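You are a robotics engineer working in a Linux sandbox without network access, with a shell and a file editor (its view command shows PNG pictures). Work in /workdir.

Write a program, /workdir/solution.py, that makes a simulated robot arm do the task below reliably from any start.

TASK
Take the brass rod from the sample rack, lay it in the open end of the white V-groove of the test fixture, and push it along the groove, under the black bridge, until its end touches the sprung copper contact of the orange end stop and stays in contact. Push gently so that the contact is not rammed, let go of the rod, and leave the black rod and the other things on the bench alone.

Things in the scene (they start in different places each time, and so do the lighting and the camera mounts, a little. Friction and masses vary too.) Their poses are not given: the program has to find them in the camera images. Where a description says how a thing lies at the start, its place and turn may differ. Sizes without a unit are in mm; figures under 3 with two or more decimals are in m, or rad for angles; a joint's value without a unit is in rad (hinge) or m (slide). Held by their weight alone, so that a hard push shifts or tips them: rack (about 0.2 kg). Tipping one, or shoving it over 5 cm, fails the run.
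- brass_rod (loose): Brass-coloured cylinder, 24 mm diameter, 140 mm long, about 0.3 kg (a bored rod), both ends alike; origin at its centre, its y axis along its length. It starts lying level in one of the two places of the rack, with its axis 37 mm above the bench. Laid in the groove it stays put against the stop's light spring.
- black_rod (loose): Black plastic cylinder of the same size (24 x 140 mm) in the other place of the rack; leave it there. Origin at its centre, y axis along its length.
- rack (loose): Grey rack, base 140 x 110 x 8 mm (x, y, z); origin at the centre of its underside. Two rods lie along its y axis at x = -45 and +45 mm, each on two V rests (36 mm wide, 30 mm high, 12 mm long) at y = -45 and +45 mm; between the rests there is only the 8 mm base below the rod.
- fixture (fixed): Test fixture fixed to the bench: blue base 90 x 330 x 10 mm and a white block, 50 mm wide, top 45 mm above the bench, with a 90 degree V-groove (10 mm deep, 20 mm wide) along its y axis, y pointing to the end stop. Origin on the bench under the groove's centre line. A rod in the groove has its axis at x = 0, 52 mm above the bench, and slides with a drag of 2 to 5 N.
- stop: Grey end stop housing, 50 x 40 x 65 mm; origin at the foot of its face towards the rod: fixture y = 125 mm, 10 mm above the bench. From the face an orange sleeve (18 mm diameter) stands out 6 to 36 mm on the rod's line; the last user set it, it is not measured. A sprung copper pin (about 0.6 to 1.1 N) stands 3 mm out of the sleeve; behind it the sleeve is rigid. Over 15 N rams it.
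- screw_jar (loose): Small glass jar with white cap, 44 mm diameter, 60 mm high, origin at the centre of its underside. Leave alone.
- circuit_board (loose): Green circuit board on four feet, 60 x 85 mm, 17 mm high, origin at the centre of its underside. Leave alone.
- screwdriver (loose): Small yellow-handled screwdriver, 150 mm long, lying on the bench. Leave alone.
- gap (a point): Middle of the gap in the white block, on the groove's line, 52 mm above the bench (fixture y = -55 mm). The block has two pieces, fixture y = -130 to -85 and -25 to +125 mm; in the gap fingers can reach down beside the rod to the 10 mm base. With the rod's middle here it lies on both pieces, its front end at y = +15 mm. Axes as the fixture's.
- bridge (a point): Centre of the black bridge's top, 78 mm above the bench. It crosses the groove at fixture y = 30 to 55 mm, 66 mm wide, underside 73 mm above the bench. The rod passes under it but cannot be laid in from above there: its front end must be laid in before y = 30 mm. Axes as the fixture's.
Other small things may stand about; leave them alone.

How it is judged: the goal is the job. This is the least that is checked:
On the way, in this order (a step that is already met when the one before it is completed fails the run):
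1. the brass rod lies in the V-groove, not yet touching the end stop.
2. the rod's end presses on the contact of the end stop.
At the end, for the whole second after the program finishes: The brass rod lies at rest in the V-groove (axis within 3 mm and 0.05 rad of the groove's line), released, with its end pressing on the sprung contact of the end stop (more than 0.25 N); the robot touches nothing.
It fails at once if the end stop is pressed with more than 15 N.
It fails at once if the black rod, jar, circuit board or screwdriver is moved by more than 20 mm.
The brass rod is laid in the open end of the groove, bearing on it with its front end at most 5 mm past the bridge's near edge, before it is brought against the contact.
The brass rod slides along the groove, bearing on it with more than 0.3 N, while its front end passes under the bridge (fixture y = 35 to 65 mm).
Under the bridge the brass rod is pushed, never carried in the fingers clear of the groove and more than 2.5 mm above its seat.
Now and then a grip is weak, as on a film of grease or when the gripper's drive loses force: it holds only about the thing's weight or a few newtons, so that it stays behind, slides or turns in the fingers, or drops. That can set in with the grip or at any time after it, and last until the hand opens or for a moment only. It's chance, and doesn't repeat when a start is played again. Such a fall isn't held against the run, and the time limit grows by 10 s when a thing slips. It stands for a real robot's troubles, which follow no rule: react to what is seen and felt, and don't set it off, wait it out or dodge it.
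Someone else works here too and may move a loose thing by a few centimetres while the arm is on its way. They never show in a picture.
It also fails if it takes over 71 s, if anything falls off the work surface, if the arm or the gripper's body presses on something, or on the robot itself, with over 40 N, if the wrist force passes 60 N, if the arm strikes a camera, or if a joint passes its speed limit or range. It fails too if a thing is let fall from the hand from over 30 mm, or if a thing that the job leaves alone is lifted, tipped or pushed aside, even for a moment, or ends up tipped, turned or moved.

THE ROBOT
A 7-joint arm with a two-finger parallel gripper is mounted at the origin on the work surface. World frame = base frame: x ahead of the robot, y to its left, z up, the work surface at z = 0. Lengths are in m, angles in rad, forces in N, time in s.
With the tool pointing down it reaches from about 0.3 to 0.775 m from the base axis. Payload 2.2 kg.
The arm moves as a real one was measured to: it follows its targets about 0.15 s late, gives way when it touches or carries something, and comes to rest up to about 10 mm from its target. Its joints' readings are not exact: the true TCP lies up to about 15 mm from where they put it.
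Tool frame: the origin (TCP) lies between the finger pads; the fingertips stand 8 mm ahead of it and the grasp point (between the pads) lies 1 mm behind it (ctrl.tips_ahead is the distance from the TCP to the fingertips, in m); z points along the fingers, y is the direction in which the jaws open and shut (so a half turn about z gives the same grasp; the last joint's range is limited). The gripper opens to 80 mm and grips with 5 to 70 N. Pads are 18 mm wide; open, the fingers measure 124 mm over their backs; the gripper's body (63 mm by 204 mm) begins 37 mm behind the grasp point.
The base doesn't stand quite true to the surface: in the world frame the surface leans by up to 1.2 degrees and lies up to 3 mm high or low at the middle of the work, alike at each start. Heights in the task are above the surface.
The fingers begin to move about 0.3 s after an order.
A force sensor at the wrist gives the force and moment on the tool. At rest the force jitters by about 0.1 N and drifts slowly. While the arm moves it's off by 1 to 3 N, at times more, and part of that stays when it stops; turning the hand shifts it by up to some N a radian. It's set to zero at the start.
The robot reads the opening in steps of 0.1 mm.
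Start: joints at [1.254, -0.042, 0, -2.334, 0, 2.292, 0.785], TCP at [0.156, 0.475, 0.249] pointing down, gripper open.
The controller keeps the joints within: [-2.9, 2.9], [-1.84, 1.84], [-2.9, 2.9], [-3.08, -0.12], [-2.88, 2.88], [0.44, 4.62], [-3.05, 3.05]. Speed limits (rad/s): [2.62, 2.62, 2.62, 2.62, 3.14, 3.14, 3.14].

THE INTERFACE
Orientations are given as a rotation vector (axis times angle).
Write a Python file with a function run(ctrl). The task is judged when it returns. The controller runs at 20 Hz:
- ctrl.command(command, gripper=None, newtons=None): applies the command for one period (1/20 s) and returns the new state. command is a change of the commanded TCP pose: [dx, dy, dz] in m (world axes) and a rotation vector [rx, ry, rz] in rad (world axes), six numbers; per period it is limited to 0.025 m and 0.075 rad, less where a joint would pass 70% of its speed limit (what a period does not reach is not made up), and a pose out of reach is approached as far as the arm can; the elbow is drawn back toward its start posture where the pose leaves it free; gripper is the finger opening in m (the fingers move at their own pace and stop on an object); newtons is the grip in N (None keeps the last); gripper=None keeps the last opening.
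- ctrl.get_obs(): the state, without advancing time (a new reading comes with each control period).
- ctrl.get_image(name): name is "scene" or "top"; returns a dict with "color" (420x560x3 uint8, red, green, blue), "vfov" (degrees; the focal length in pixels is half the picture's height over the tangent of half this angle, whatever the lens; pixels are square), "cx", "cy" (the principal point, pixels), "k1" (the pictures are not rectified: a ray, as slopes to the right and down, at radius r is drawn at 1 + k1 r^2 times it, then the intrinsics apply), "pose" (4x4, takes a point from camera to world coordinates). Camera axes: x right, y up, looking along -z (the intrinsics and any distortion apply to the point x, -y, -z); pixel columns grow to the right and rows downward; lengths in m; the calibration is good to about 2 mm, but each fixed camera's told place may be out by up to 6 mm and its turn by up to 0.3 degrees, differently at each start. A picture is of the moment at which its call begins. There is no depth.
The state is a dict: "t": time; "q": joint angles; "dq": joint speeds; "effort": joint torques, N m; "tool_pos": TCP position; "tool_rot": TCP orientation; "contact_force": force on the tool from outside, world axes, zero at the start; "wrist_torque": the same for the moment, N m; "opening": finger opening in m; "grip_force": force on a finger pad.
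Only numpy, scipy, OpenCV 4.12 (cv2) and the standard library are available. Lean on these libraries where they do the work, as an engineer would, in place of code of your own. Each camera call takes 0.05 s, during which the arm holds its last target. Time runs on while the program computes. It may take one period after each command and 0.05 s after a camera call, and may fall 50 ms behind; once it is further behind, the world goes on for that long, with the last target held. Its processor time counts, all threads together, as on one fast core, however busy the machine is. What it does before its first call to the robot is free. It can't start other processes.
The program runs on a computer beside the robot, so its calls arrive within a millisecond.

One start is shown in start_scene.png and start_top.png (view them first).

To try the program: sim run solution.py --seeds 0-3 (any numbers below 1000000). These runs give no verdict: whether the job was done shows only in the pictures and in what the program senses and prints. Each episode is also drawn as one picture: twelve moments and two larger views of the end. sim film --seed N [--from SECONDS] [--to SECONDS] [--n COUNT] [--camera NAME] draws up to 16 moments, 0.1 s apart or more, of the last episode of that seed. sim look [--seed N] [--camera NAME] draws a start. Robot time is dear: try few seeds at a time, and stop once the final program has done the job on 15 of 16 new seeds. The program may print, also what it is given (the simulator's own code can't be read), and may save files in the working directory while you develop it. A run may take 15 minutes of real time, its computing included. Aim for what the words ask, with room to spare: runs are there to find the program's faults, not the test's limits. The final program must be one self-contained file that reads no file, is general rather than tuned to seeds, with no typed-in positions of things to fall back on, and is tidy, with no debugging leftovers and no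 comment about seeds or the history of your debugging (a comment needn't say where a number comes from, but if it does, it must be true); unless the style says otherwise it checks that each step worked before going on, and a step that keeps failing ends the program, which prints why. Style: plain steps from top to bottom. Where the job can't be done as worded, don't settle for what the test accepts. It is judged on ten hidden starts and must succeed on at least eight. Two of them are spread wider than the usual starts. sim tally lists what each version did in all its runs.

View /workdir/start_scene.png

View /workdir/start_top.png

```bash
cd /workdir; ls -la; sim --help; sim run --help; sim look --help; sim film --help; nproc; python3 -c "import matplotlib; print(1)"
```

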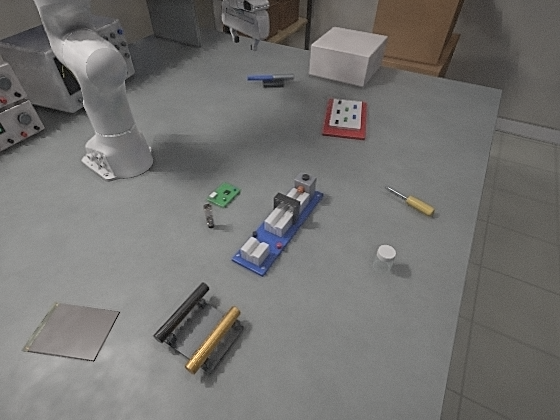

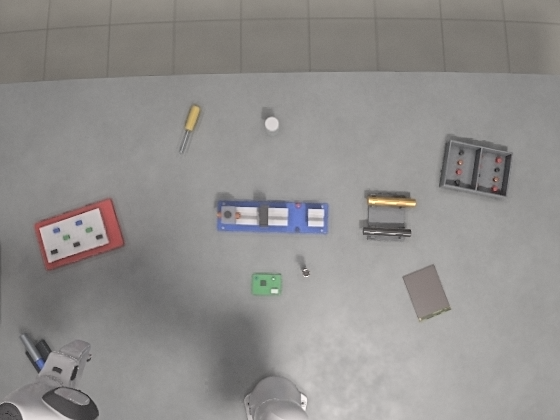

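```text
total 596
drwxr-xr-x  3 agent agent   4096 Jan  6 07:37 .
drwxr-xr-x 23 root  root    4096 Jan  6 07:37 ..
drwxr-xr-x  2 agent agent   4096 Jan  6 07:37 pics
-rw-r--r--  1 agent agent 332102 Jan  1  1970 start_scene.png
-rw-r--r--  1 agent agent 260103 Jan  1  1970 start_top.png
usage: sim [-h] {run,look,film,tally} ...

positional arguments:
  {run,look,film,tally}

options:
  -h, --help            show this help message and exit
usage: sim run [-h] [--seeds SEEDS] [--film] program

positional arguments:
  program

options:
  -h, --help     show this help message and exit
  --seeds SEEDS
  --film
usage: sim look [-h] [--seed SEED] [--camera CAMERA]

options:
  -h, --help       show this help message and exit
  --seed SEED
  --camera CAMERA
usage: sim film [-h] [--seed SEED] [--from START] [--to STOP] [--n N]
                [--camera CAMERA]

options:
  -h, --help       show this help message and exit
  --seed SEED
  --from START
  --to STOP
  --n N
  --camera CAMERA
4
Traceback (most recent call last):
  File "<string>", line 1, in <module>
    import matplotlib; print(1)
    ^^^^^^^^^^^^^^^^^
ModuleNotFoundError: No module named 'matplotlib'
```

```bash
cd /workdir; mkdir -p d; cat > cap.py <<'E'
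import numpy as np, pickle, time, os
def run(ctrl):
    o=ctrl.get_obs()
    ims={n:[ctrl.get_image(n) for _ in range(3)] for n in ("scene","top")}
    for n in ims:
        print(n,{k:(np.round(v,4).tolist()) for k,v in ims[n][0].items() if k!='color'})
    print(o, [a for a in dir(ctrl) if not a.startswith('_')], ctrl.tips_ahead)
    k=len([f for f in os.listdir('/workdir/d') if f.startswith('cap')])
    pickle.dump(ims,open('/workdir/d/cap%d_%d.pkl'%(k,int(abs(ims['top'][0]['pose'][0,3])*1e6)),'wb'))
E
time sim run cap.py --seeds 0-3; ls d pics; time sim look --seed 5
```

```text
seed 0: ran (1.6 s)
  peaks (forces smoothed over 0.04 s; joint_speed as a share of its limit): {'wrist_N': 0.02, 'joint_speed': 0.0}
  printed:
    scene {'vfov': 63.2645, 'cx': 276.0287, 'cy': 213.6538, 'k1': 0.0297, 'pose': [[0.8929, -0.3301, 0.3062, 0.8066], [0.4502, 0.6623, -0.5989, -0.546], [-0.0051, 0.6726, 0.74, 0.6959], [0.0, 0.0, 0.0, 1.0]]}
    top {'vfov': 54.1049, 'cx': 281.7765, 'cy': 211.6733, 'k1': -0.0929, 'pose': [[-0.0073, 0.9964, -0.0839, 0.463], [-0.9999, -0.0065, 0.0107, -0.038], [0.0101, 0.084, 0.9964, 1.2101], [0.0, 0.0, 0.0, 1.0]]}
    {'t': 0.0, 'q': array([ 1.25389079e+00, -4.23974282e-02,  1.17705548e-04, -2.33638721e+00,
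           -2.70166946e-08,  2.29235121e+00,  7.85417494e-01]), 'dq': array([-1.32289826e-03,  1.52345856e-04, -1.07737731e-03, -2.19158366e-04,
            7.99008244e-04,  2.00011198e-03,  8.56131676e-05]), 'effort': array([ 1.36332639e-03, -2.68508567e+01, -1.96054320e-02,  2.11689384e+01,
            4.67866111e-01,  2.39502339e+00,  4.85123234e-02]), 'tool_pos': array([0.15549871, 0.47432827, 0.24859444]), 'tool_rot': array([ 2.54326317e+00,  1.84264682e+00, -2.07902098e-03]), 'contact_force': array([0., 0., 0.]), 'wrist_torque': array([-0.00266473, -0.00172365, -0.00400818]), 'grip_force': 0.0, 'opening': 0.08054599999999999} ['MotionError', 'command', 'get_image', 'get_obs', 'tips_ahead'] 0.008
seed 1: ran (1.6 s)
  peaks (forces smoothed over 0.04 s; joint_speed as a share of its limit): {'wrist_N': 0.02, 'joint_speed': 0.0}
  printed:
    scene {'vfov': 63.2645, 'cx': 276.0287, 'cy': 213.6538, 'k1': 0.0297, 'pose': [[0.8981, -0.3103, 0.3115, 0.8093], [0.4397, 0.631, -0.6391, -0.5677], [0.0017, 0.711, 0.7032, 0.6576], [0.0, 0.0, 0.0, 1.0]]}
    top {'vfov': 54.1049, 'cx': 281.7765, 'cy': 211.6733, 'k1': -0.0929, 'pose': [[-0.0201, 0.9954, -0.0935, 0.4455], [-0.9998, -0.0195, 0.0073, -0.0273], [0.0054, 0.0937, 0.9956, 1.2311], [0.0, 0.0, 0.0, 1.0]]}
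    {'t': 0.0, 'q': array([ 1.25390200e+00, -4.23871581e-02,  1.02077282e-04, -2.33639837e+00,
            3.13864242e-06,  2.29238085e+00,  7.85395344e-01]), 'dq': array([-0.00112641,  0.00065135,  0.00148616,  0.00094324,  0.00096767,
            0.0009802 ,  0.00047056]), 'effort': array([ 2.70807753e-03, -2.68408505e+01, -1.47950746e-02,  2.11808497e+01,
            4.76779530e-01,  2.39886648e+00,  4.83556528e-02]), 'tool_pos': array([0.15550073, 0.47432856, 0.24858712]), 'tool_rot': array([ 2.54325466e+00,  1.84267101e+00, -2.07139672e-03]), 'contact_force': array([0., 0., 0.]), 'wrist_torque': array([ 0.00395531, -0.00904958,  0.00267741]), 'grip_force': 0.0, 'opening': 0.08054599999999999} ['MotionError', 'command', 'get_image', 'get_obs', 'tips_ahead'] 0.008
seed 2: ran (1.6 s)
  peaks (forces smoothed over 0.04 s; joint_speed as a share of its limit): {'wrist_N': 0.02, 'joint_speed': 0.0}
  printed:
    scene {'vfov': 63.2645, 'cx': 276.0287, 'cy': 213.6538, 'k1': 0.0297, 'pose': [[0.89, -0.3252, 0.3197, 0.8259], [0.4555, 0.6679, -0.5886, -0.54], [-0.0222, 0.6694, 0.7425, 0.6815], [0.0, 0.0, 0.0, 1.0]]}
    top {'vfov': 54.1049, 'cx': 281.7765, 'cy': 211.6733, 'k1': -0.0929, 'pose': [[0.0146, 0.9959, -0.0891, 0.4569], [-0.9993, 0.0176, 0.0326, -0.0103], [0.034, 0.0885, 0.9955, 1.2362], [0.0, 0.0, 0.0, 1.0]]}
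    {'t': 0.0, 'q': array([ 1.25391708e+00, -4.23867745e-02,  1.09284760e-04, -2.33638826e+00,
           -9.05360889e-06,  2.29238984e+00,  7.85402813e-01]), 'dq': array([ 8.58359561e-04,  1.18745236e-03,  8.40648033e-04, -1.19872801e-03,
            8.01802347e-04,  2.94601965e-04,  5.52178625e-05]), 'effort': array([ 1.18281025e-03, -2.68500351e+01, -2.97501699e-02,  2.11688293e+01,
            4.70607423e-01,  2.39570250e+00,  3.76890084e-02]), 'tool_pos': array([0.1554932 , 0.47433728, 0.24859206]), 'tool_rot': array([ 2.54323628e+00,  1.84270206e+00, -2.03886734e-03]), 'contact_force': array([0., 0., 0.]), 'wrist_torque': array([ 0.00099613,  0.00519689, -0.00283042]), 'grip_force': 0.0, 'opening': 0.08054599999999999} ['MotionError', 'command', 'get_image', 'get_obs', 'tips_ahead'] 0.008
seed 3: ran (1.6 s)
  peaks (forces smoothed over 0.04 s; joint_speed as a share of its limit): {'wrist_N': 0.02, 'joint_speed': 0.0}
  printed:
    scene {'vfov': 63.2645, 'cx': 276.0287, 'cy': 213.6538, 'k1': 0.0297, 'pose': [[0.8882, -0.3331, 0.3165, 0.8251], [0.4594, 0.657, -0.5978, -0.5554], [-0.0088, 0.6763, 0.7365, 0.6829], [0.0, 0.0, 0.0, 1.0]]}
    top {'vfov': 54.1049, 'cx': 281.7765, 'cy': 211.6733, 'k1': -0.0929, 'pose': [[0.0234, 0.998, -0.0588, 0.47], [-0.9997, 0.0233, -0.0021, -0.0271], [-0.0007, 0.0588, 0.9983, 1.2373], [0.0, 0.0, 0.0, 1.0]]}
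    {'t': 0.0, 'q': array([ 1.25390621e+00, -4.23887909e-02,  9.80919138e-05, -2.33638953e+00,
            1.82212146e-05,  2.29237494e+00,  7.85406346e-01]), 'dq': array([ 0.00015699,  0.00145264, -0.00022974, -0.00088588,  0.00015083,
           -0.00085727, -0.00012001]), 'effort': array([ 1.13417374e-02, -2.68457621e+01, -2.45260298e-02,  2.11596910e+01,
            4.70347280e-01,  2.40151036e+00,  5.04439949e-02]), 'tool_pos': array([0.15549993, 0.4743314 , 0.24859122]), 'tool_rot': array([ 2.54328346e+00,  1.84265166e+00, -2.07617294e-03]), 'contact_force': array([0., 0., 0.]), 'wrist_torque': array([-0.00263243, -0.00365956, -0.0055961 ]), 'grip_force': 0.0, 'opening': 0.08054599999999999} ['MotionError', 'command', 'get_image', 'get_obs', 'tips_ahead'] 0.008
4 run
d:
cap0_462970.pkl
cap1_469973.pkl
cap2_456942.pkl
cap3_445503.pkl

pics:
picture: /workdir/pics/look_1.png

real	0m6.124s
user	0m0.029s
sys	0m0.004s

real	0m2.257s
user	0m0.024s
sys	0m0.015s
```

```bash
cd /workdir; for s in 6 7 8 9 10 11 12 13 14 15 16; do sim look --seed $s; done; python3 -c "
import cv2,glob
print([cv2.imread(f).shape for f in glob.glob('pics/*')][:3])
import pickle,numpy as np
rows=[]
for f in sorted(glob.glob('d/cap*')):
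    d=pickle.load(open(f,'rb'))
    rows.append(np.hstack([d[n][0]['color'][...,::-1] for n in ('scene','top')]))
    print(np.std(d['top'][0]['color'].astype(float)-d['top'][1]['color']),np.std(d['scene'][0]['color'].astype(float)-d['scene'][1]['color']))
cv2.imwrite('d/a.png',np.vstack(rows))
"
```

View /workdir/d/a.png

View /workdir/pics/look_1.png

```text
picture: /workdir/pics/look_2.png
picture: /workdir/pics/look_3.png
picture: /workdir/pics/look_4.png
picture: /workdir/pics/look_5.png
picture: /workdir/pics/look_6.png
picture: /workdir/pics/look_7.png
picture: /workdir/pics/look_8.png
picture: /workdir/pics/look_9.png
picture: /workdir/pics/look_10.png
picture: /workdir/pics/look_11.png
picture: /workdir/pics/look_12.png
[(420, 560, 3), (420, 560, 3), (420, 560, 3)]
1.7521394549866598 4.572753309746037
1.766437219789592 4.111227726751249
1.789177723958144 4.516004691238497
1.704223278576259 4.240182611906534
```

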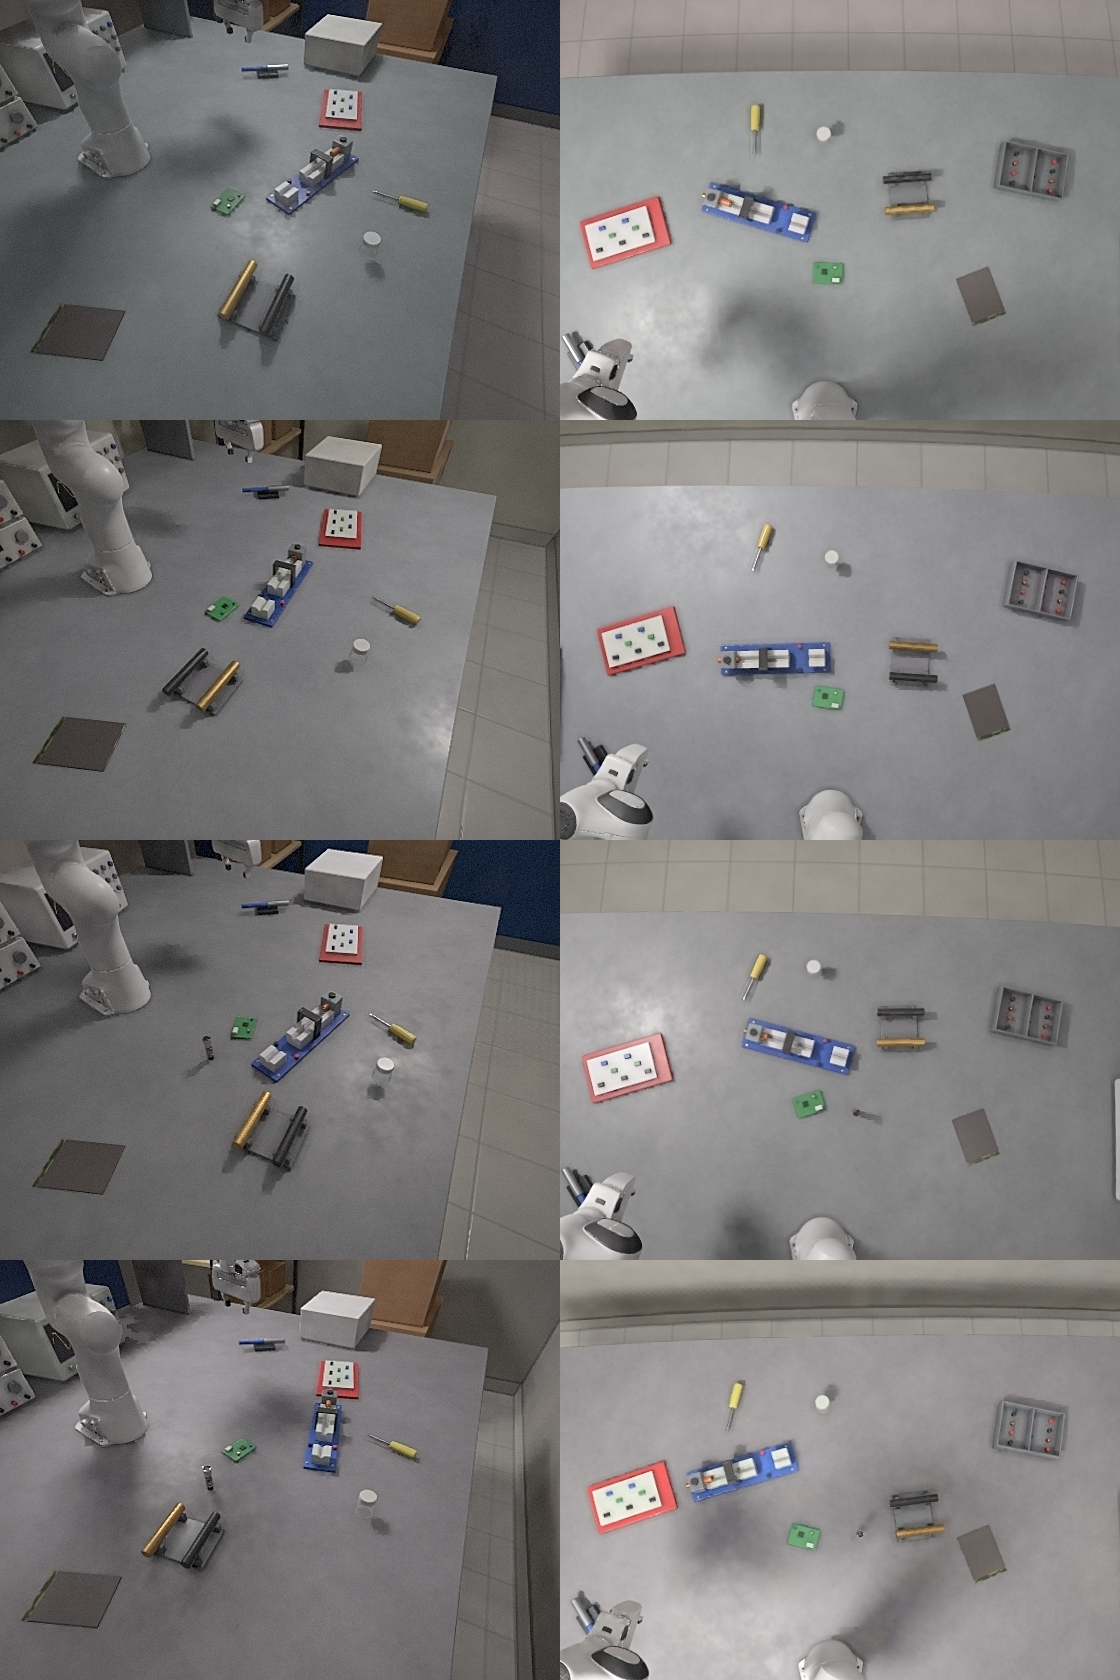

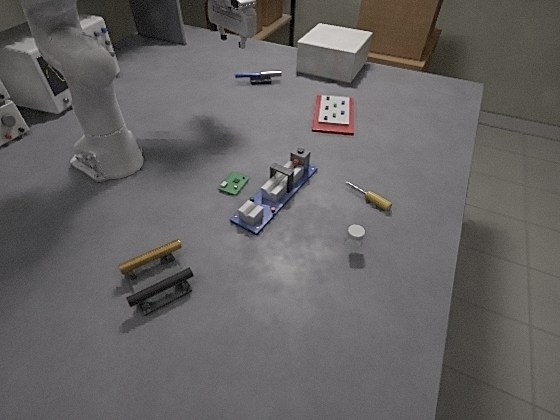

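```bash
cd /workdir; python3 -c "
import cv2,glob
import pickle,numpy as np
rows=[]
fs=sorted(glob.glob('d/cap*'))
d=pickle.load(open(fs[1],'rb'))
t=np.mean([i['color'] for i in d['top']],0).astype('uint8')[...,::-1]
s=np.mean([i['color'] for i in d['scene']],0).astype('uint8')[...,::-1]
cv2.imwrite('d/a.png',np.vstack([cv2.resize(t[200:280,150:390],None,fx=6,fy=6,interpolation=cv2.INTER_CUBIC),cv2.resize(s[115:305,130:370],None,fx=6,fy=6,interpolation=cv2.INTER_CUBIC)]))
im=[cv2.imread('pics/look_%d.png'%i) for i in range(1,13)]
cv2.imwrite('d/b.png',np.vstack([np.hstack(im[i*3:i*3+3]) for i in range(4)]))
"
```

View /workdir/d/a.png

View /workdir/d/b.png

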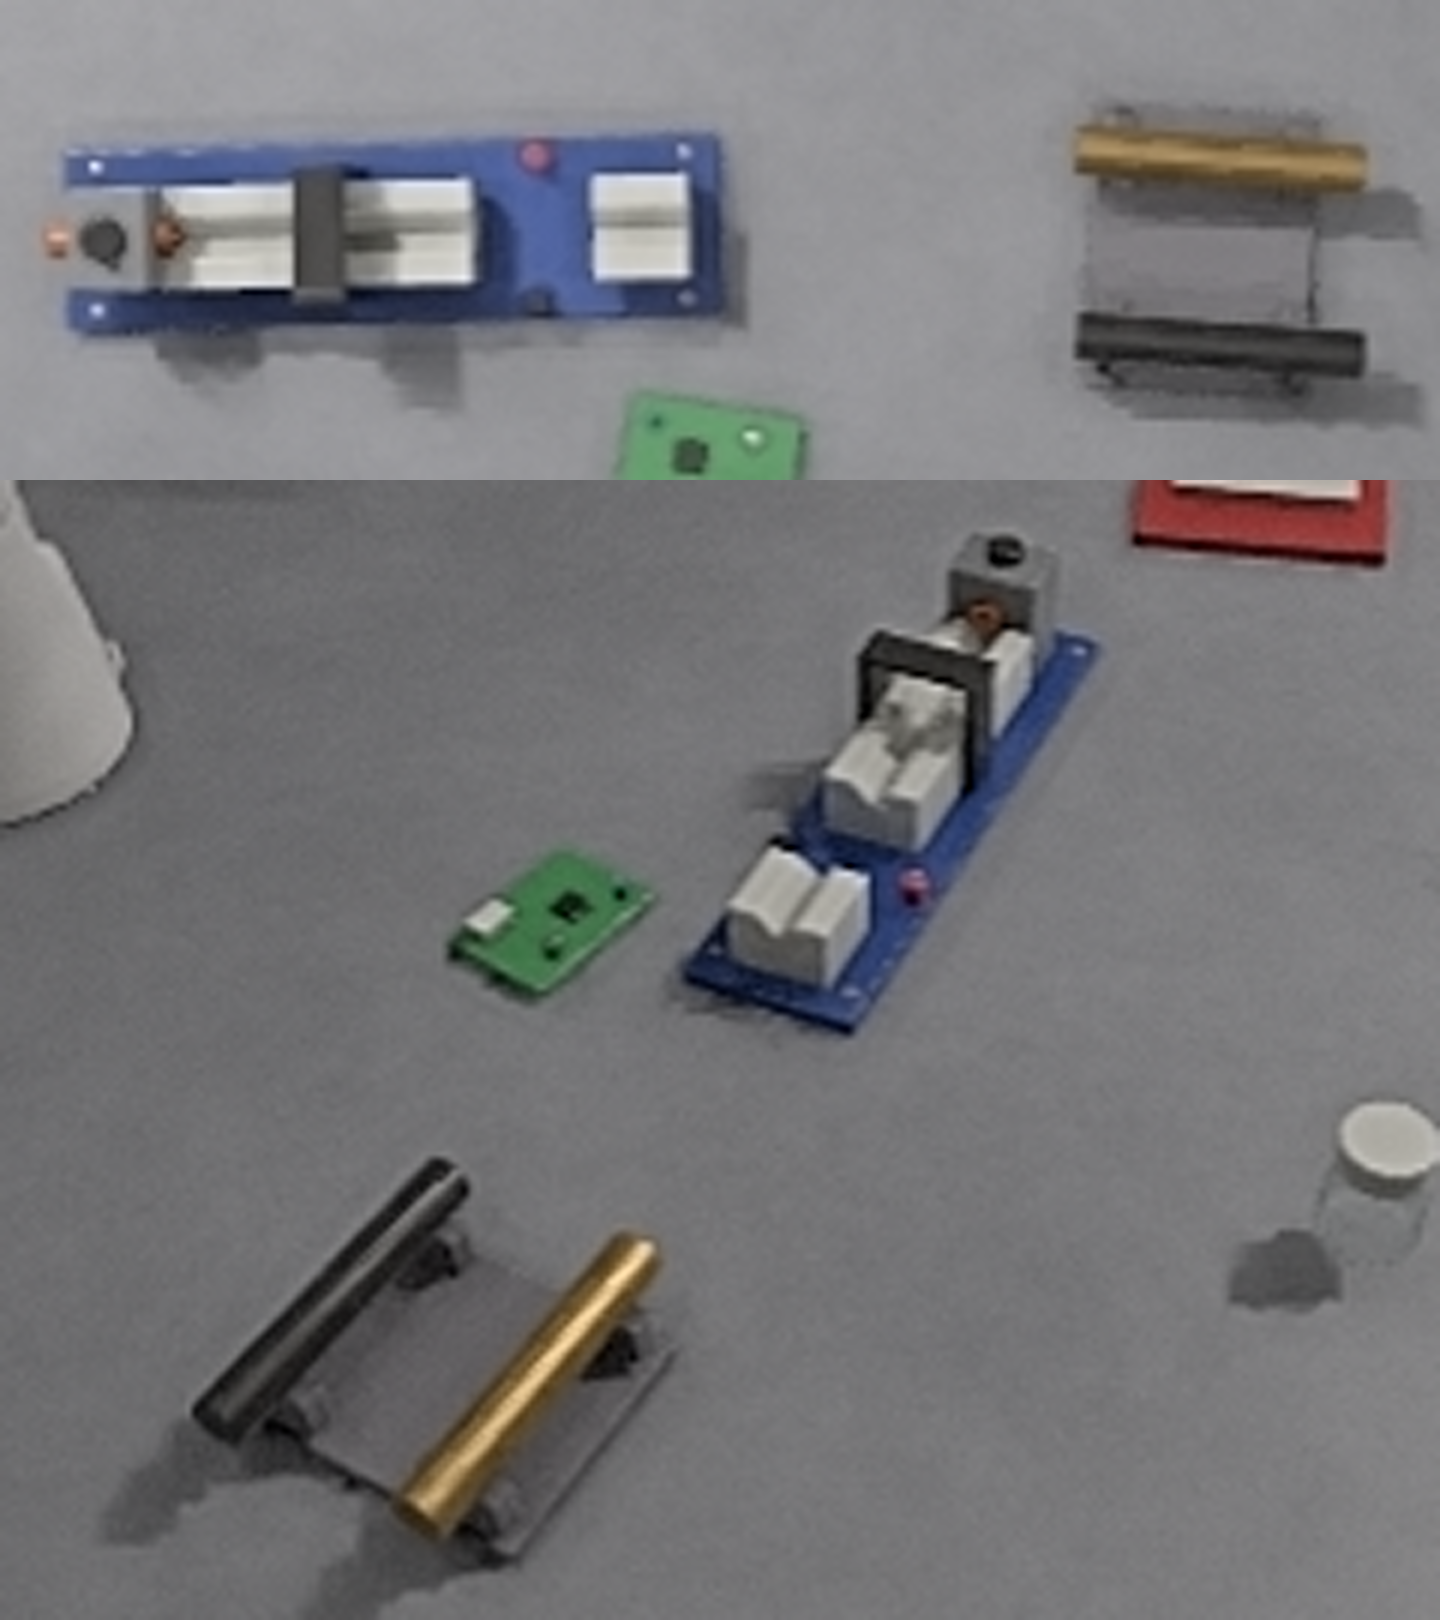

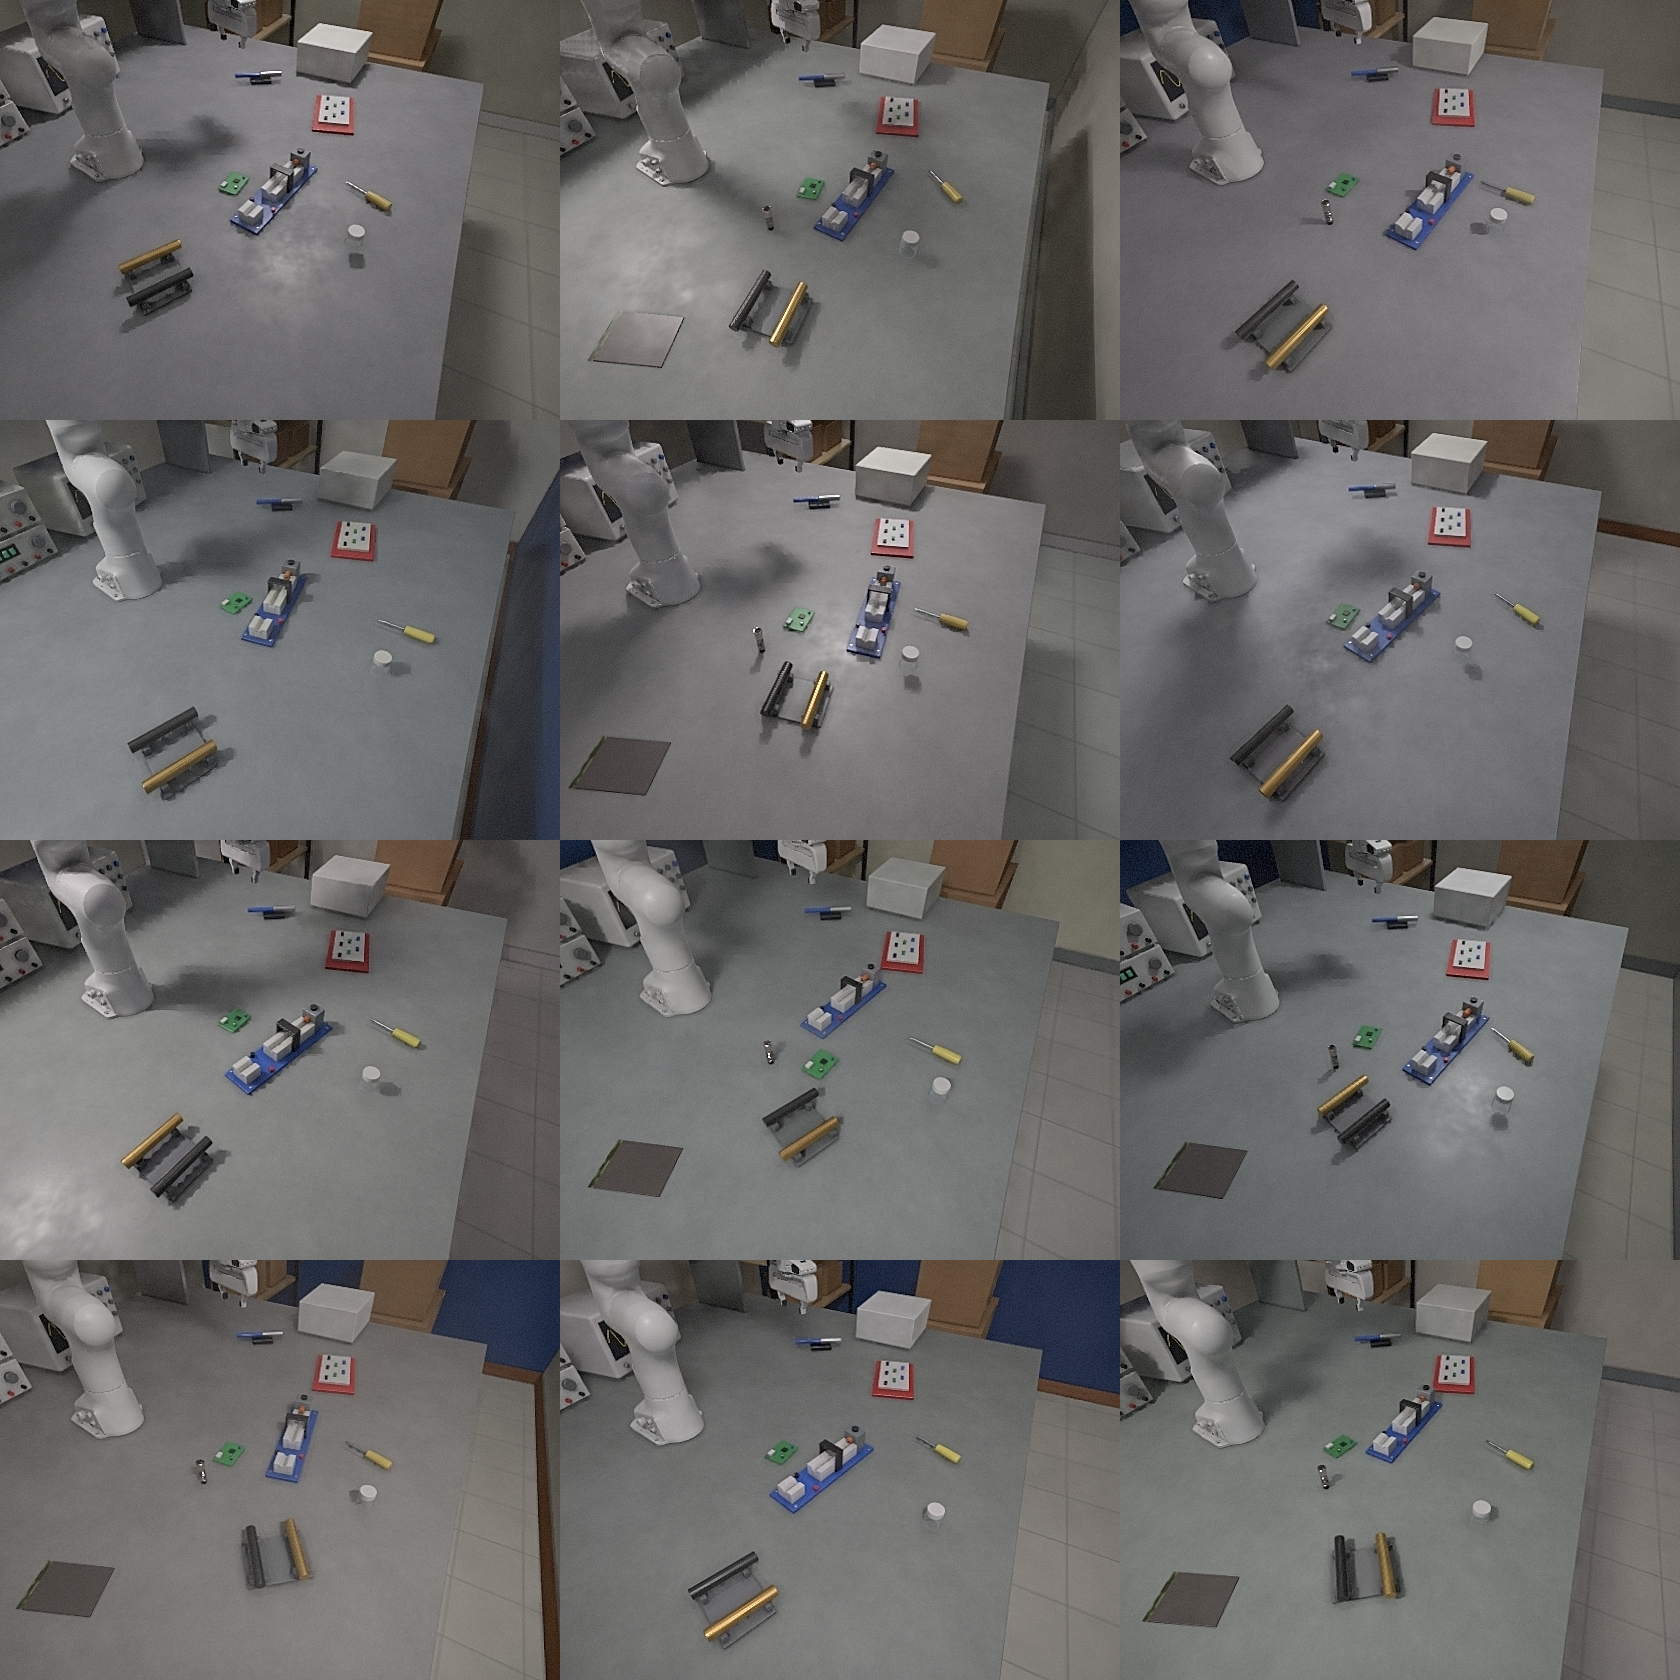

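```bash
cd /workdir; cat > v0.py <<'E'
import cv2, numpy as np, pickle, glob
rows=[]
for f in sorted(glob.glob('d/cap*')):
    d=pickle.load(open(f,'rb'))
    r=[]
    for n,sl in (('top',np.s_[90:300,110:420]),('scene',np.s_[130:340,130:440])):
        c=np.mean([i['color'] for i in d[n]],0).astype('float32')
        R,G,B=c.transpose(2,0,1)
        s=c.sum(2)+30
        br=(np.minimum(R,G*1.25)-B)/s; bl=(B-(R+G)/2)/s
        r.append(np.dstack([bl*5,br*5,br*5]).clip(0,1)[sl]*255)
        hsv=cv2.cvtColor(c/255,cv2.COLOR_RGB2HSV)
        m=((br>0.1)).astype('uint8'); k,lab,st,ce=cv2.connectedComponentsWithStats(m)
        for i in range(1,k):
            if st[i,4]>60: print(f,n,ce[i].round(),st[i,4],np.median(hsv[lab==i],0).round(2),np.median(br[lab==i]).round(2))
    rows.append(np.hstack(r))
cv2.imwrite('d/a.png',cv2.resize(np.vstack(rows).astype('uint8'),None,fx=2,fy=2,interpolation=cv2.INTER_NEAREST))
E
python3 v0.py
```

View /workdir/d/a.png

```text
d/cap0_462970.pkl top [195. 117.] 227 [50.89  0.42  0.76] 0.15
d/cap0_462970.pkl top [165. 201.] 92 [20.58  0.39  0.66] 0.13
d/cap0_462970.pkl top [349. 209.] 423 [37.94  0.41  0.57] 0.16
d/cap0_462970.pkl scene [275.  11.] 611 [25.16  0.44  0.26] 0.13
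d/cap0_462970.pkl scene [411.  27.] 4172 [26.25  0.43  0.35] 0.14
d/cap0_462970.pkl scene [413. 204.] 223 [52.27  0.4   0.44] 0.14
d/cap0_462970.pkl scene [237. 290.] 595 [38.28  0.4   0.44] 0.15
d/cap1_469973.pkl top [205. 116.] 193 [42.63  0.4   0.73] 0.15
d/cap1_469973.pkl top [353. 226.] 379 [36.57  0.42  0.46] 0.16
d/cap1_469973.pkl scene [278.  14.] 985 [30.    0.41  0.29] 0.14
d/cap1_469973.pkl scene [410.  28.] 4160 [29.16  0.42  0.31] 0.15
d/cap1_469973.pkl scene [406. 195.] 248 [42.42  0.47  0.44] 0.18
d/cap1_469973.pkl scene [217. 266.] 638 [36.67  0.47  0.4 ] 0.18
d/cap2_456942.pkl top [199. 126.] 237 [45.    0.42  0.74] 0.16
d/cap2_456942.pkl top [340. 202.] 405 [34.81  0.43  0.53] 0.16
d/cap2_456942.pkl scene [275.  10.] 692 [28.91  0.44  0.32] 0.15
d/cap2_456942.pkl scene [414.  24.] 3732 [27.97  0.43  0.32] 0.15
d/cap2_456942.pkl scene [401. 194.] 244 [43.78  0.46  0.43] 0.17
d/cap2_456942.pkl scene [252. 280.] 726 [34.77  0.46  0.44] 0.17
d/cap3_445503.pkl top [176. 135.] 230 [52.8   0.39  0.86] 0.14
d/cap3_445503.pkl top [147. 219.] 69 [20.32  0.4   0.65] 0.13
d/cap3_445503.pkl top [359. 271.] 409 [34.1   0.44  0.52] 0.17
d/cap3_445503.pkl scene [272.  23.] 1234 [26.14  0.51  0.25] 0.15
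d/cap3_445503.pkl scene [404.  34.] 5273 [26.01  0.42  0.45] 0.14
d/cap3_445503.pkl scene [235.  40.] 78 [25.03  0.51  0.22] 0.14
d/cap3_445503.pkl scene [403. 190.] 251 [51.82  0.43  0.62] 0.16
d/cap3_445503.pkl scene [163. 270.] 672 [33.03  0.49  0.4 ] 0.18
```

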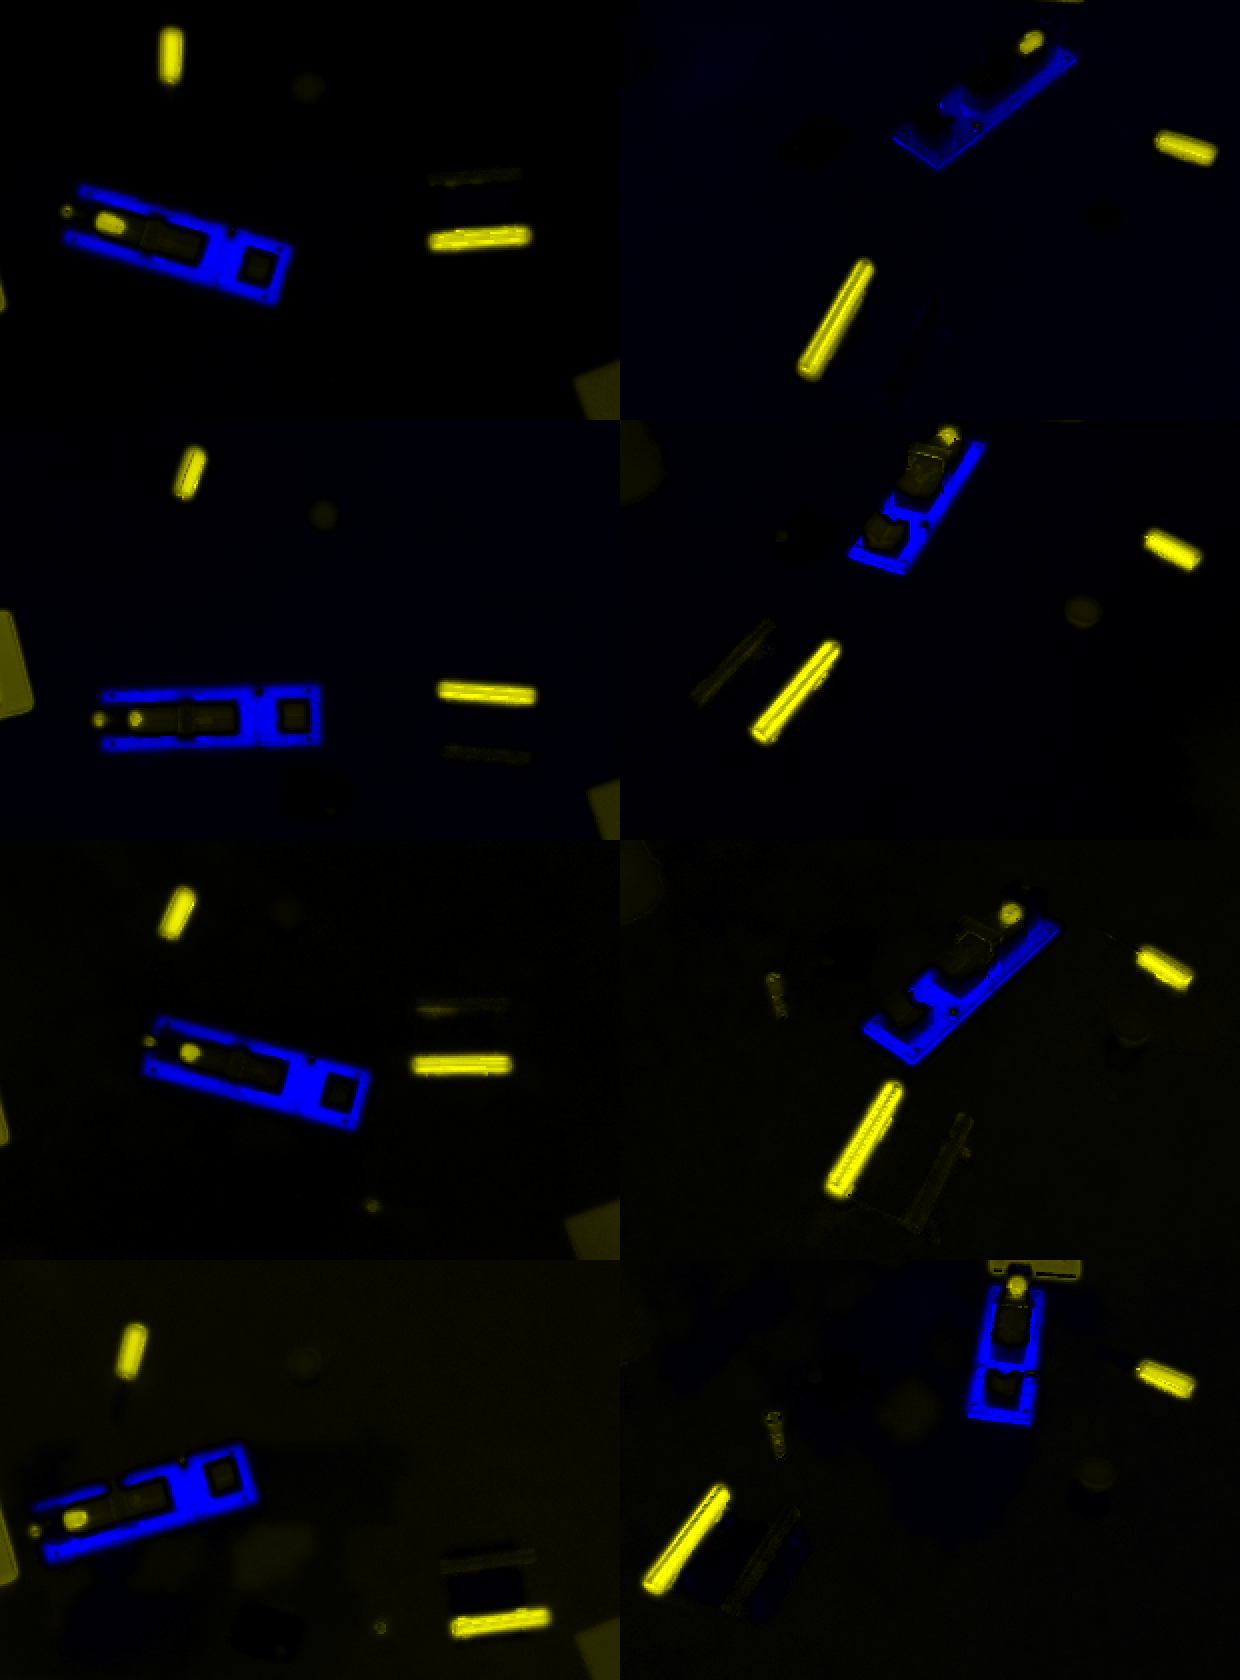

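```bash
cd /workdir; cat > per.py <<'E'
import cv2
import numpy as np
from scipy.ndimage import map_coordinates
from scipy.optimize import least_squares
from scipy.spatial.transform import Rotation

UP = np.array([0.0, 0.0, 1.0])

def unit(v):
    return v / np.linalg.norm(v, axis=-1, keepdims=True)

class View:
    def __init__(self, shots, shift=0.0):
        shot = shots[0]
        self.rgb = np.mean([s["color"] for s in shots], axis=0, dtype=np.float32)
        f = self.rgb.shape[0] / 2 / np.tan(np.radians(shot["vfov"]) / 2)
        self.f, self.k1, self.centre = f, shot["k1"], np.array([shot["cx"], shot["cy"]])
        self.axes = shot["pose"][:3, :3] * [1, -1, -1]
        self.eye = shot["pose"][:3, 3] + shift
        r, g, b = cv2.split(self.rgb)
        total = r + g + b + 30
        self.blue = (b - (r + g) / 2) / total
        self.brass = (np.minimum(r, 1.25 * g) - b) / total

    def project(self, points):
        p = (points - self.eye) @ self.axes
        s = p[..., :2] / p[..., 2:]
        return self.centre + self.f * s * (1 + self.k1 * (s * s).sum(-1, keepdims=True))

    def rays(self, pixels):
        d = (np.asarray(pixels, float) - self.centre) / self.f
        s = d
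        for _ in range(6):
            s = d / (1 + self.k1 * (s * s).sum(-1, keepdims=True))
        return unit(np.concatenate([s, np.ones_like(s[..., :1])], -1) @ self.axes.T)

    def on_plane(self, pixels, z):
        ray = self.rays(pixels)
        return self.eye + ray * (z - self.eye[2]) / ray[..., 2:]

def sample(image, px):
    return map_coordinates(image, [px[..., 1], px[..., 0]], order=1, mode="nearest")

def blobs(mask, least):
    n, labels, stats, _ = cv2.connectedComponentsWithStats(mask.astype(np.uint8))
    return [np.argwhere(labels == i)[:, ::-1] for i in range(1, n) if stats[i, cv2.CC_STAT_AREA] >= least]

def rectangle(points):
    (x, y), (a, b), turn = cv2.minAreaRect((points[:, :2] * 1000).astype(np.float32))
    turn = np.radians(turn) + (np.pi / 2 if b > a else 0)
    return np.array([x, y]) / 1000, max(a, b) / 1000, min(a, b) / 1000, np.array([np.cos(turn), np.sin(turn)])
E
cat > v1.py <<'E'
from per import *
import pickle,glob
rows=[]
for f in sorted(glob.glob('d/cap*')):
    d=pickle.load(open(f,'rb'))
    t=View(d['top']); s=View(d['scene'])
    m=cv2.morphologyEx((t.blue>0.08).astype('uint8'),cv2.MORPH_CLOSE,np.ones((7,7)))
    for b in blobs(m,500):
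        c,L,W,a=rectangle(t.on_plane(b,0.01)); 
        if a[1]<0:a=-a
        print(c,L,W,a)
    r=[]
    for z in (0.01,0.045):
        X,Y=np.meshgrid(np.arange(-60,60,.5),np.arange(200,-200,-.5))
        P=np.dstack([c[0]+(X*a[1]+Y*a[0])/1e3,c[1]+(-X*a[0]+Y*a[1])/1e3,X*0+z])
        px=t.project(P).astype('float32')
        im=cv2.remap(t.rgb,px[...,0],px[...,1],cv2.INTER_CUBIC).clip(0,255).astype('uint8')
        rows.append(im[...,::-1])
cv2.imwrite('d/a.png',np.hstack(rows))
E
python3 v1.py
```

View /workdir/d/a.png

```text
[0.5662818  0.19414818] 0.329214111328125 0.09317691802978516 [0.29106365 0.95670369]
[0.45734195 0.17325963] 0.32767190551757813 0.0918025665283203 [-0.05357963  0.99856358]
[0.58102368 0.08099232] 0.3319543762207031 0.09352719879150391 [0.24032721 0.97069194]
[0.56729419 0.26293274] 0.3317055969238281 0.09513600921630859 [-0.26965513  0.96295696]
```

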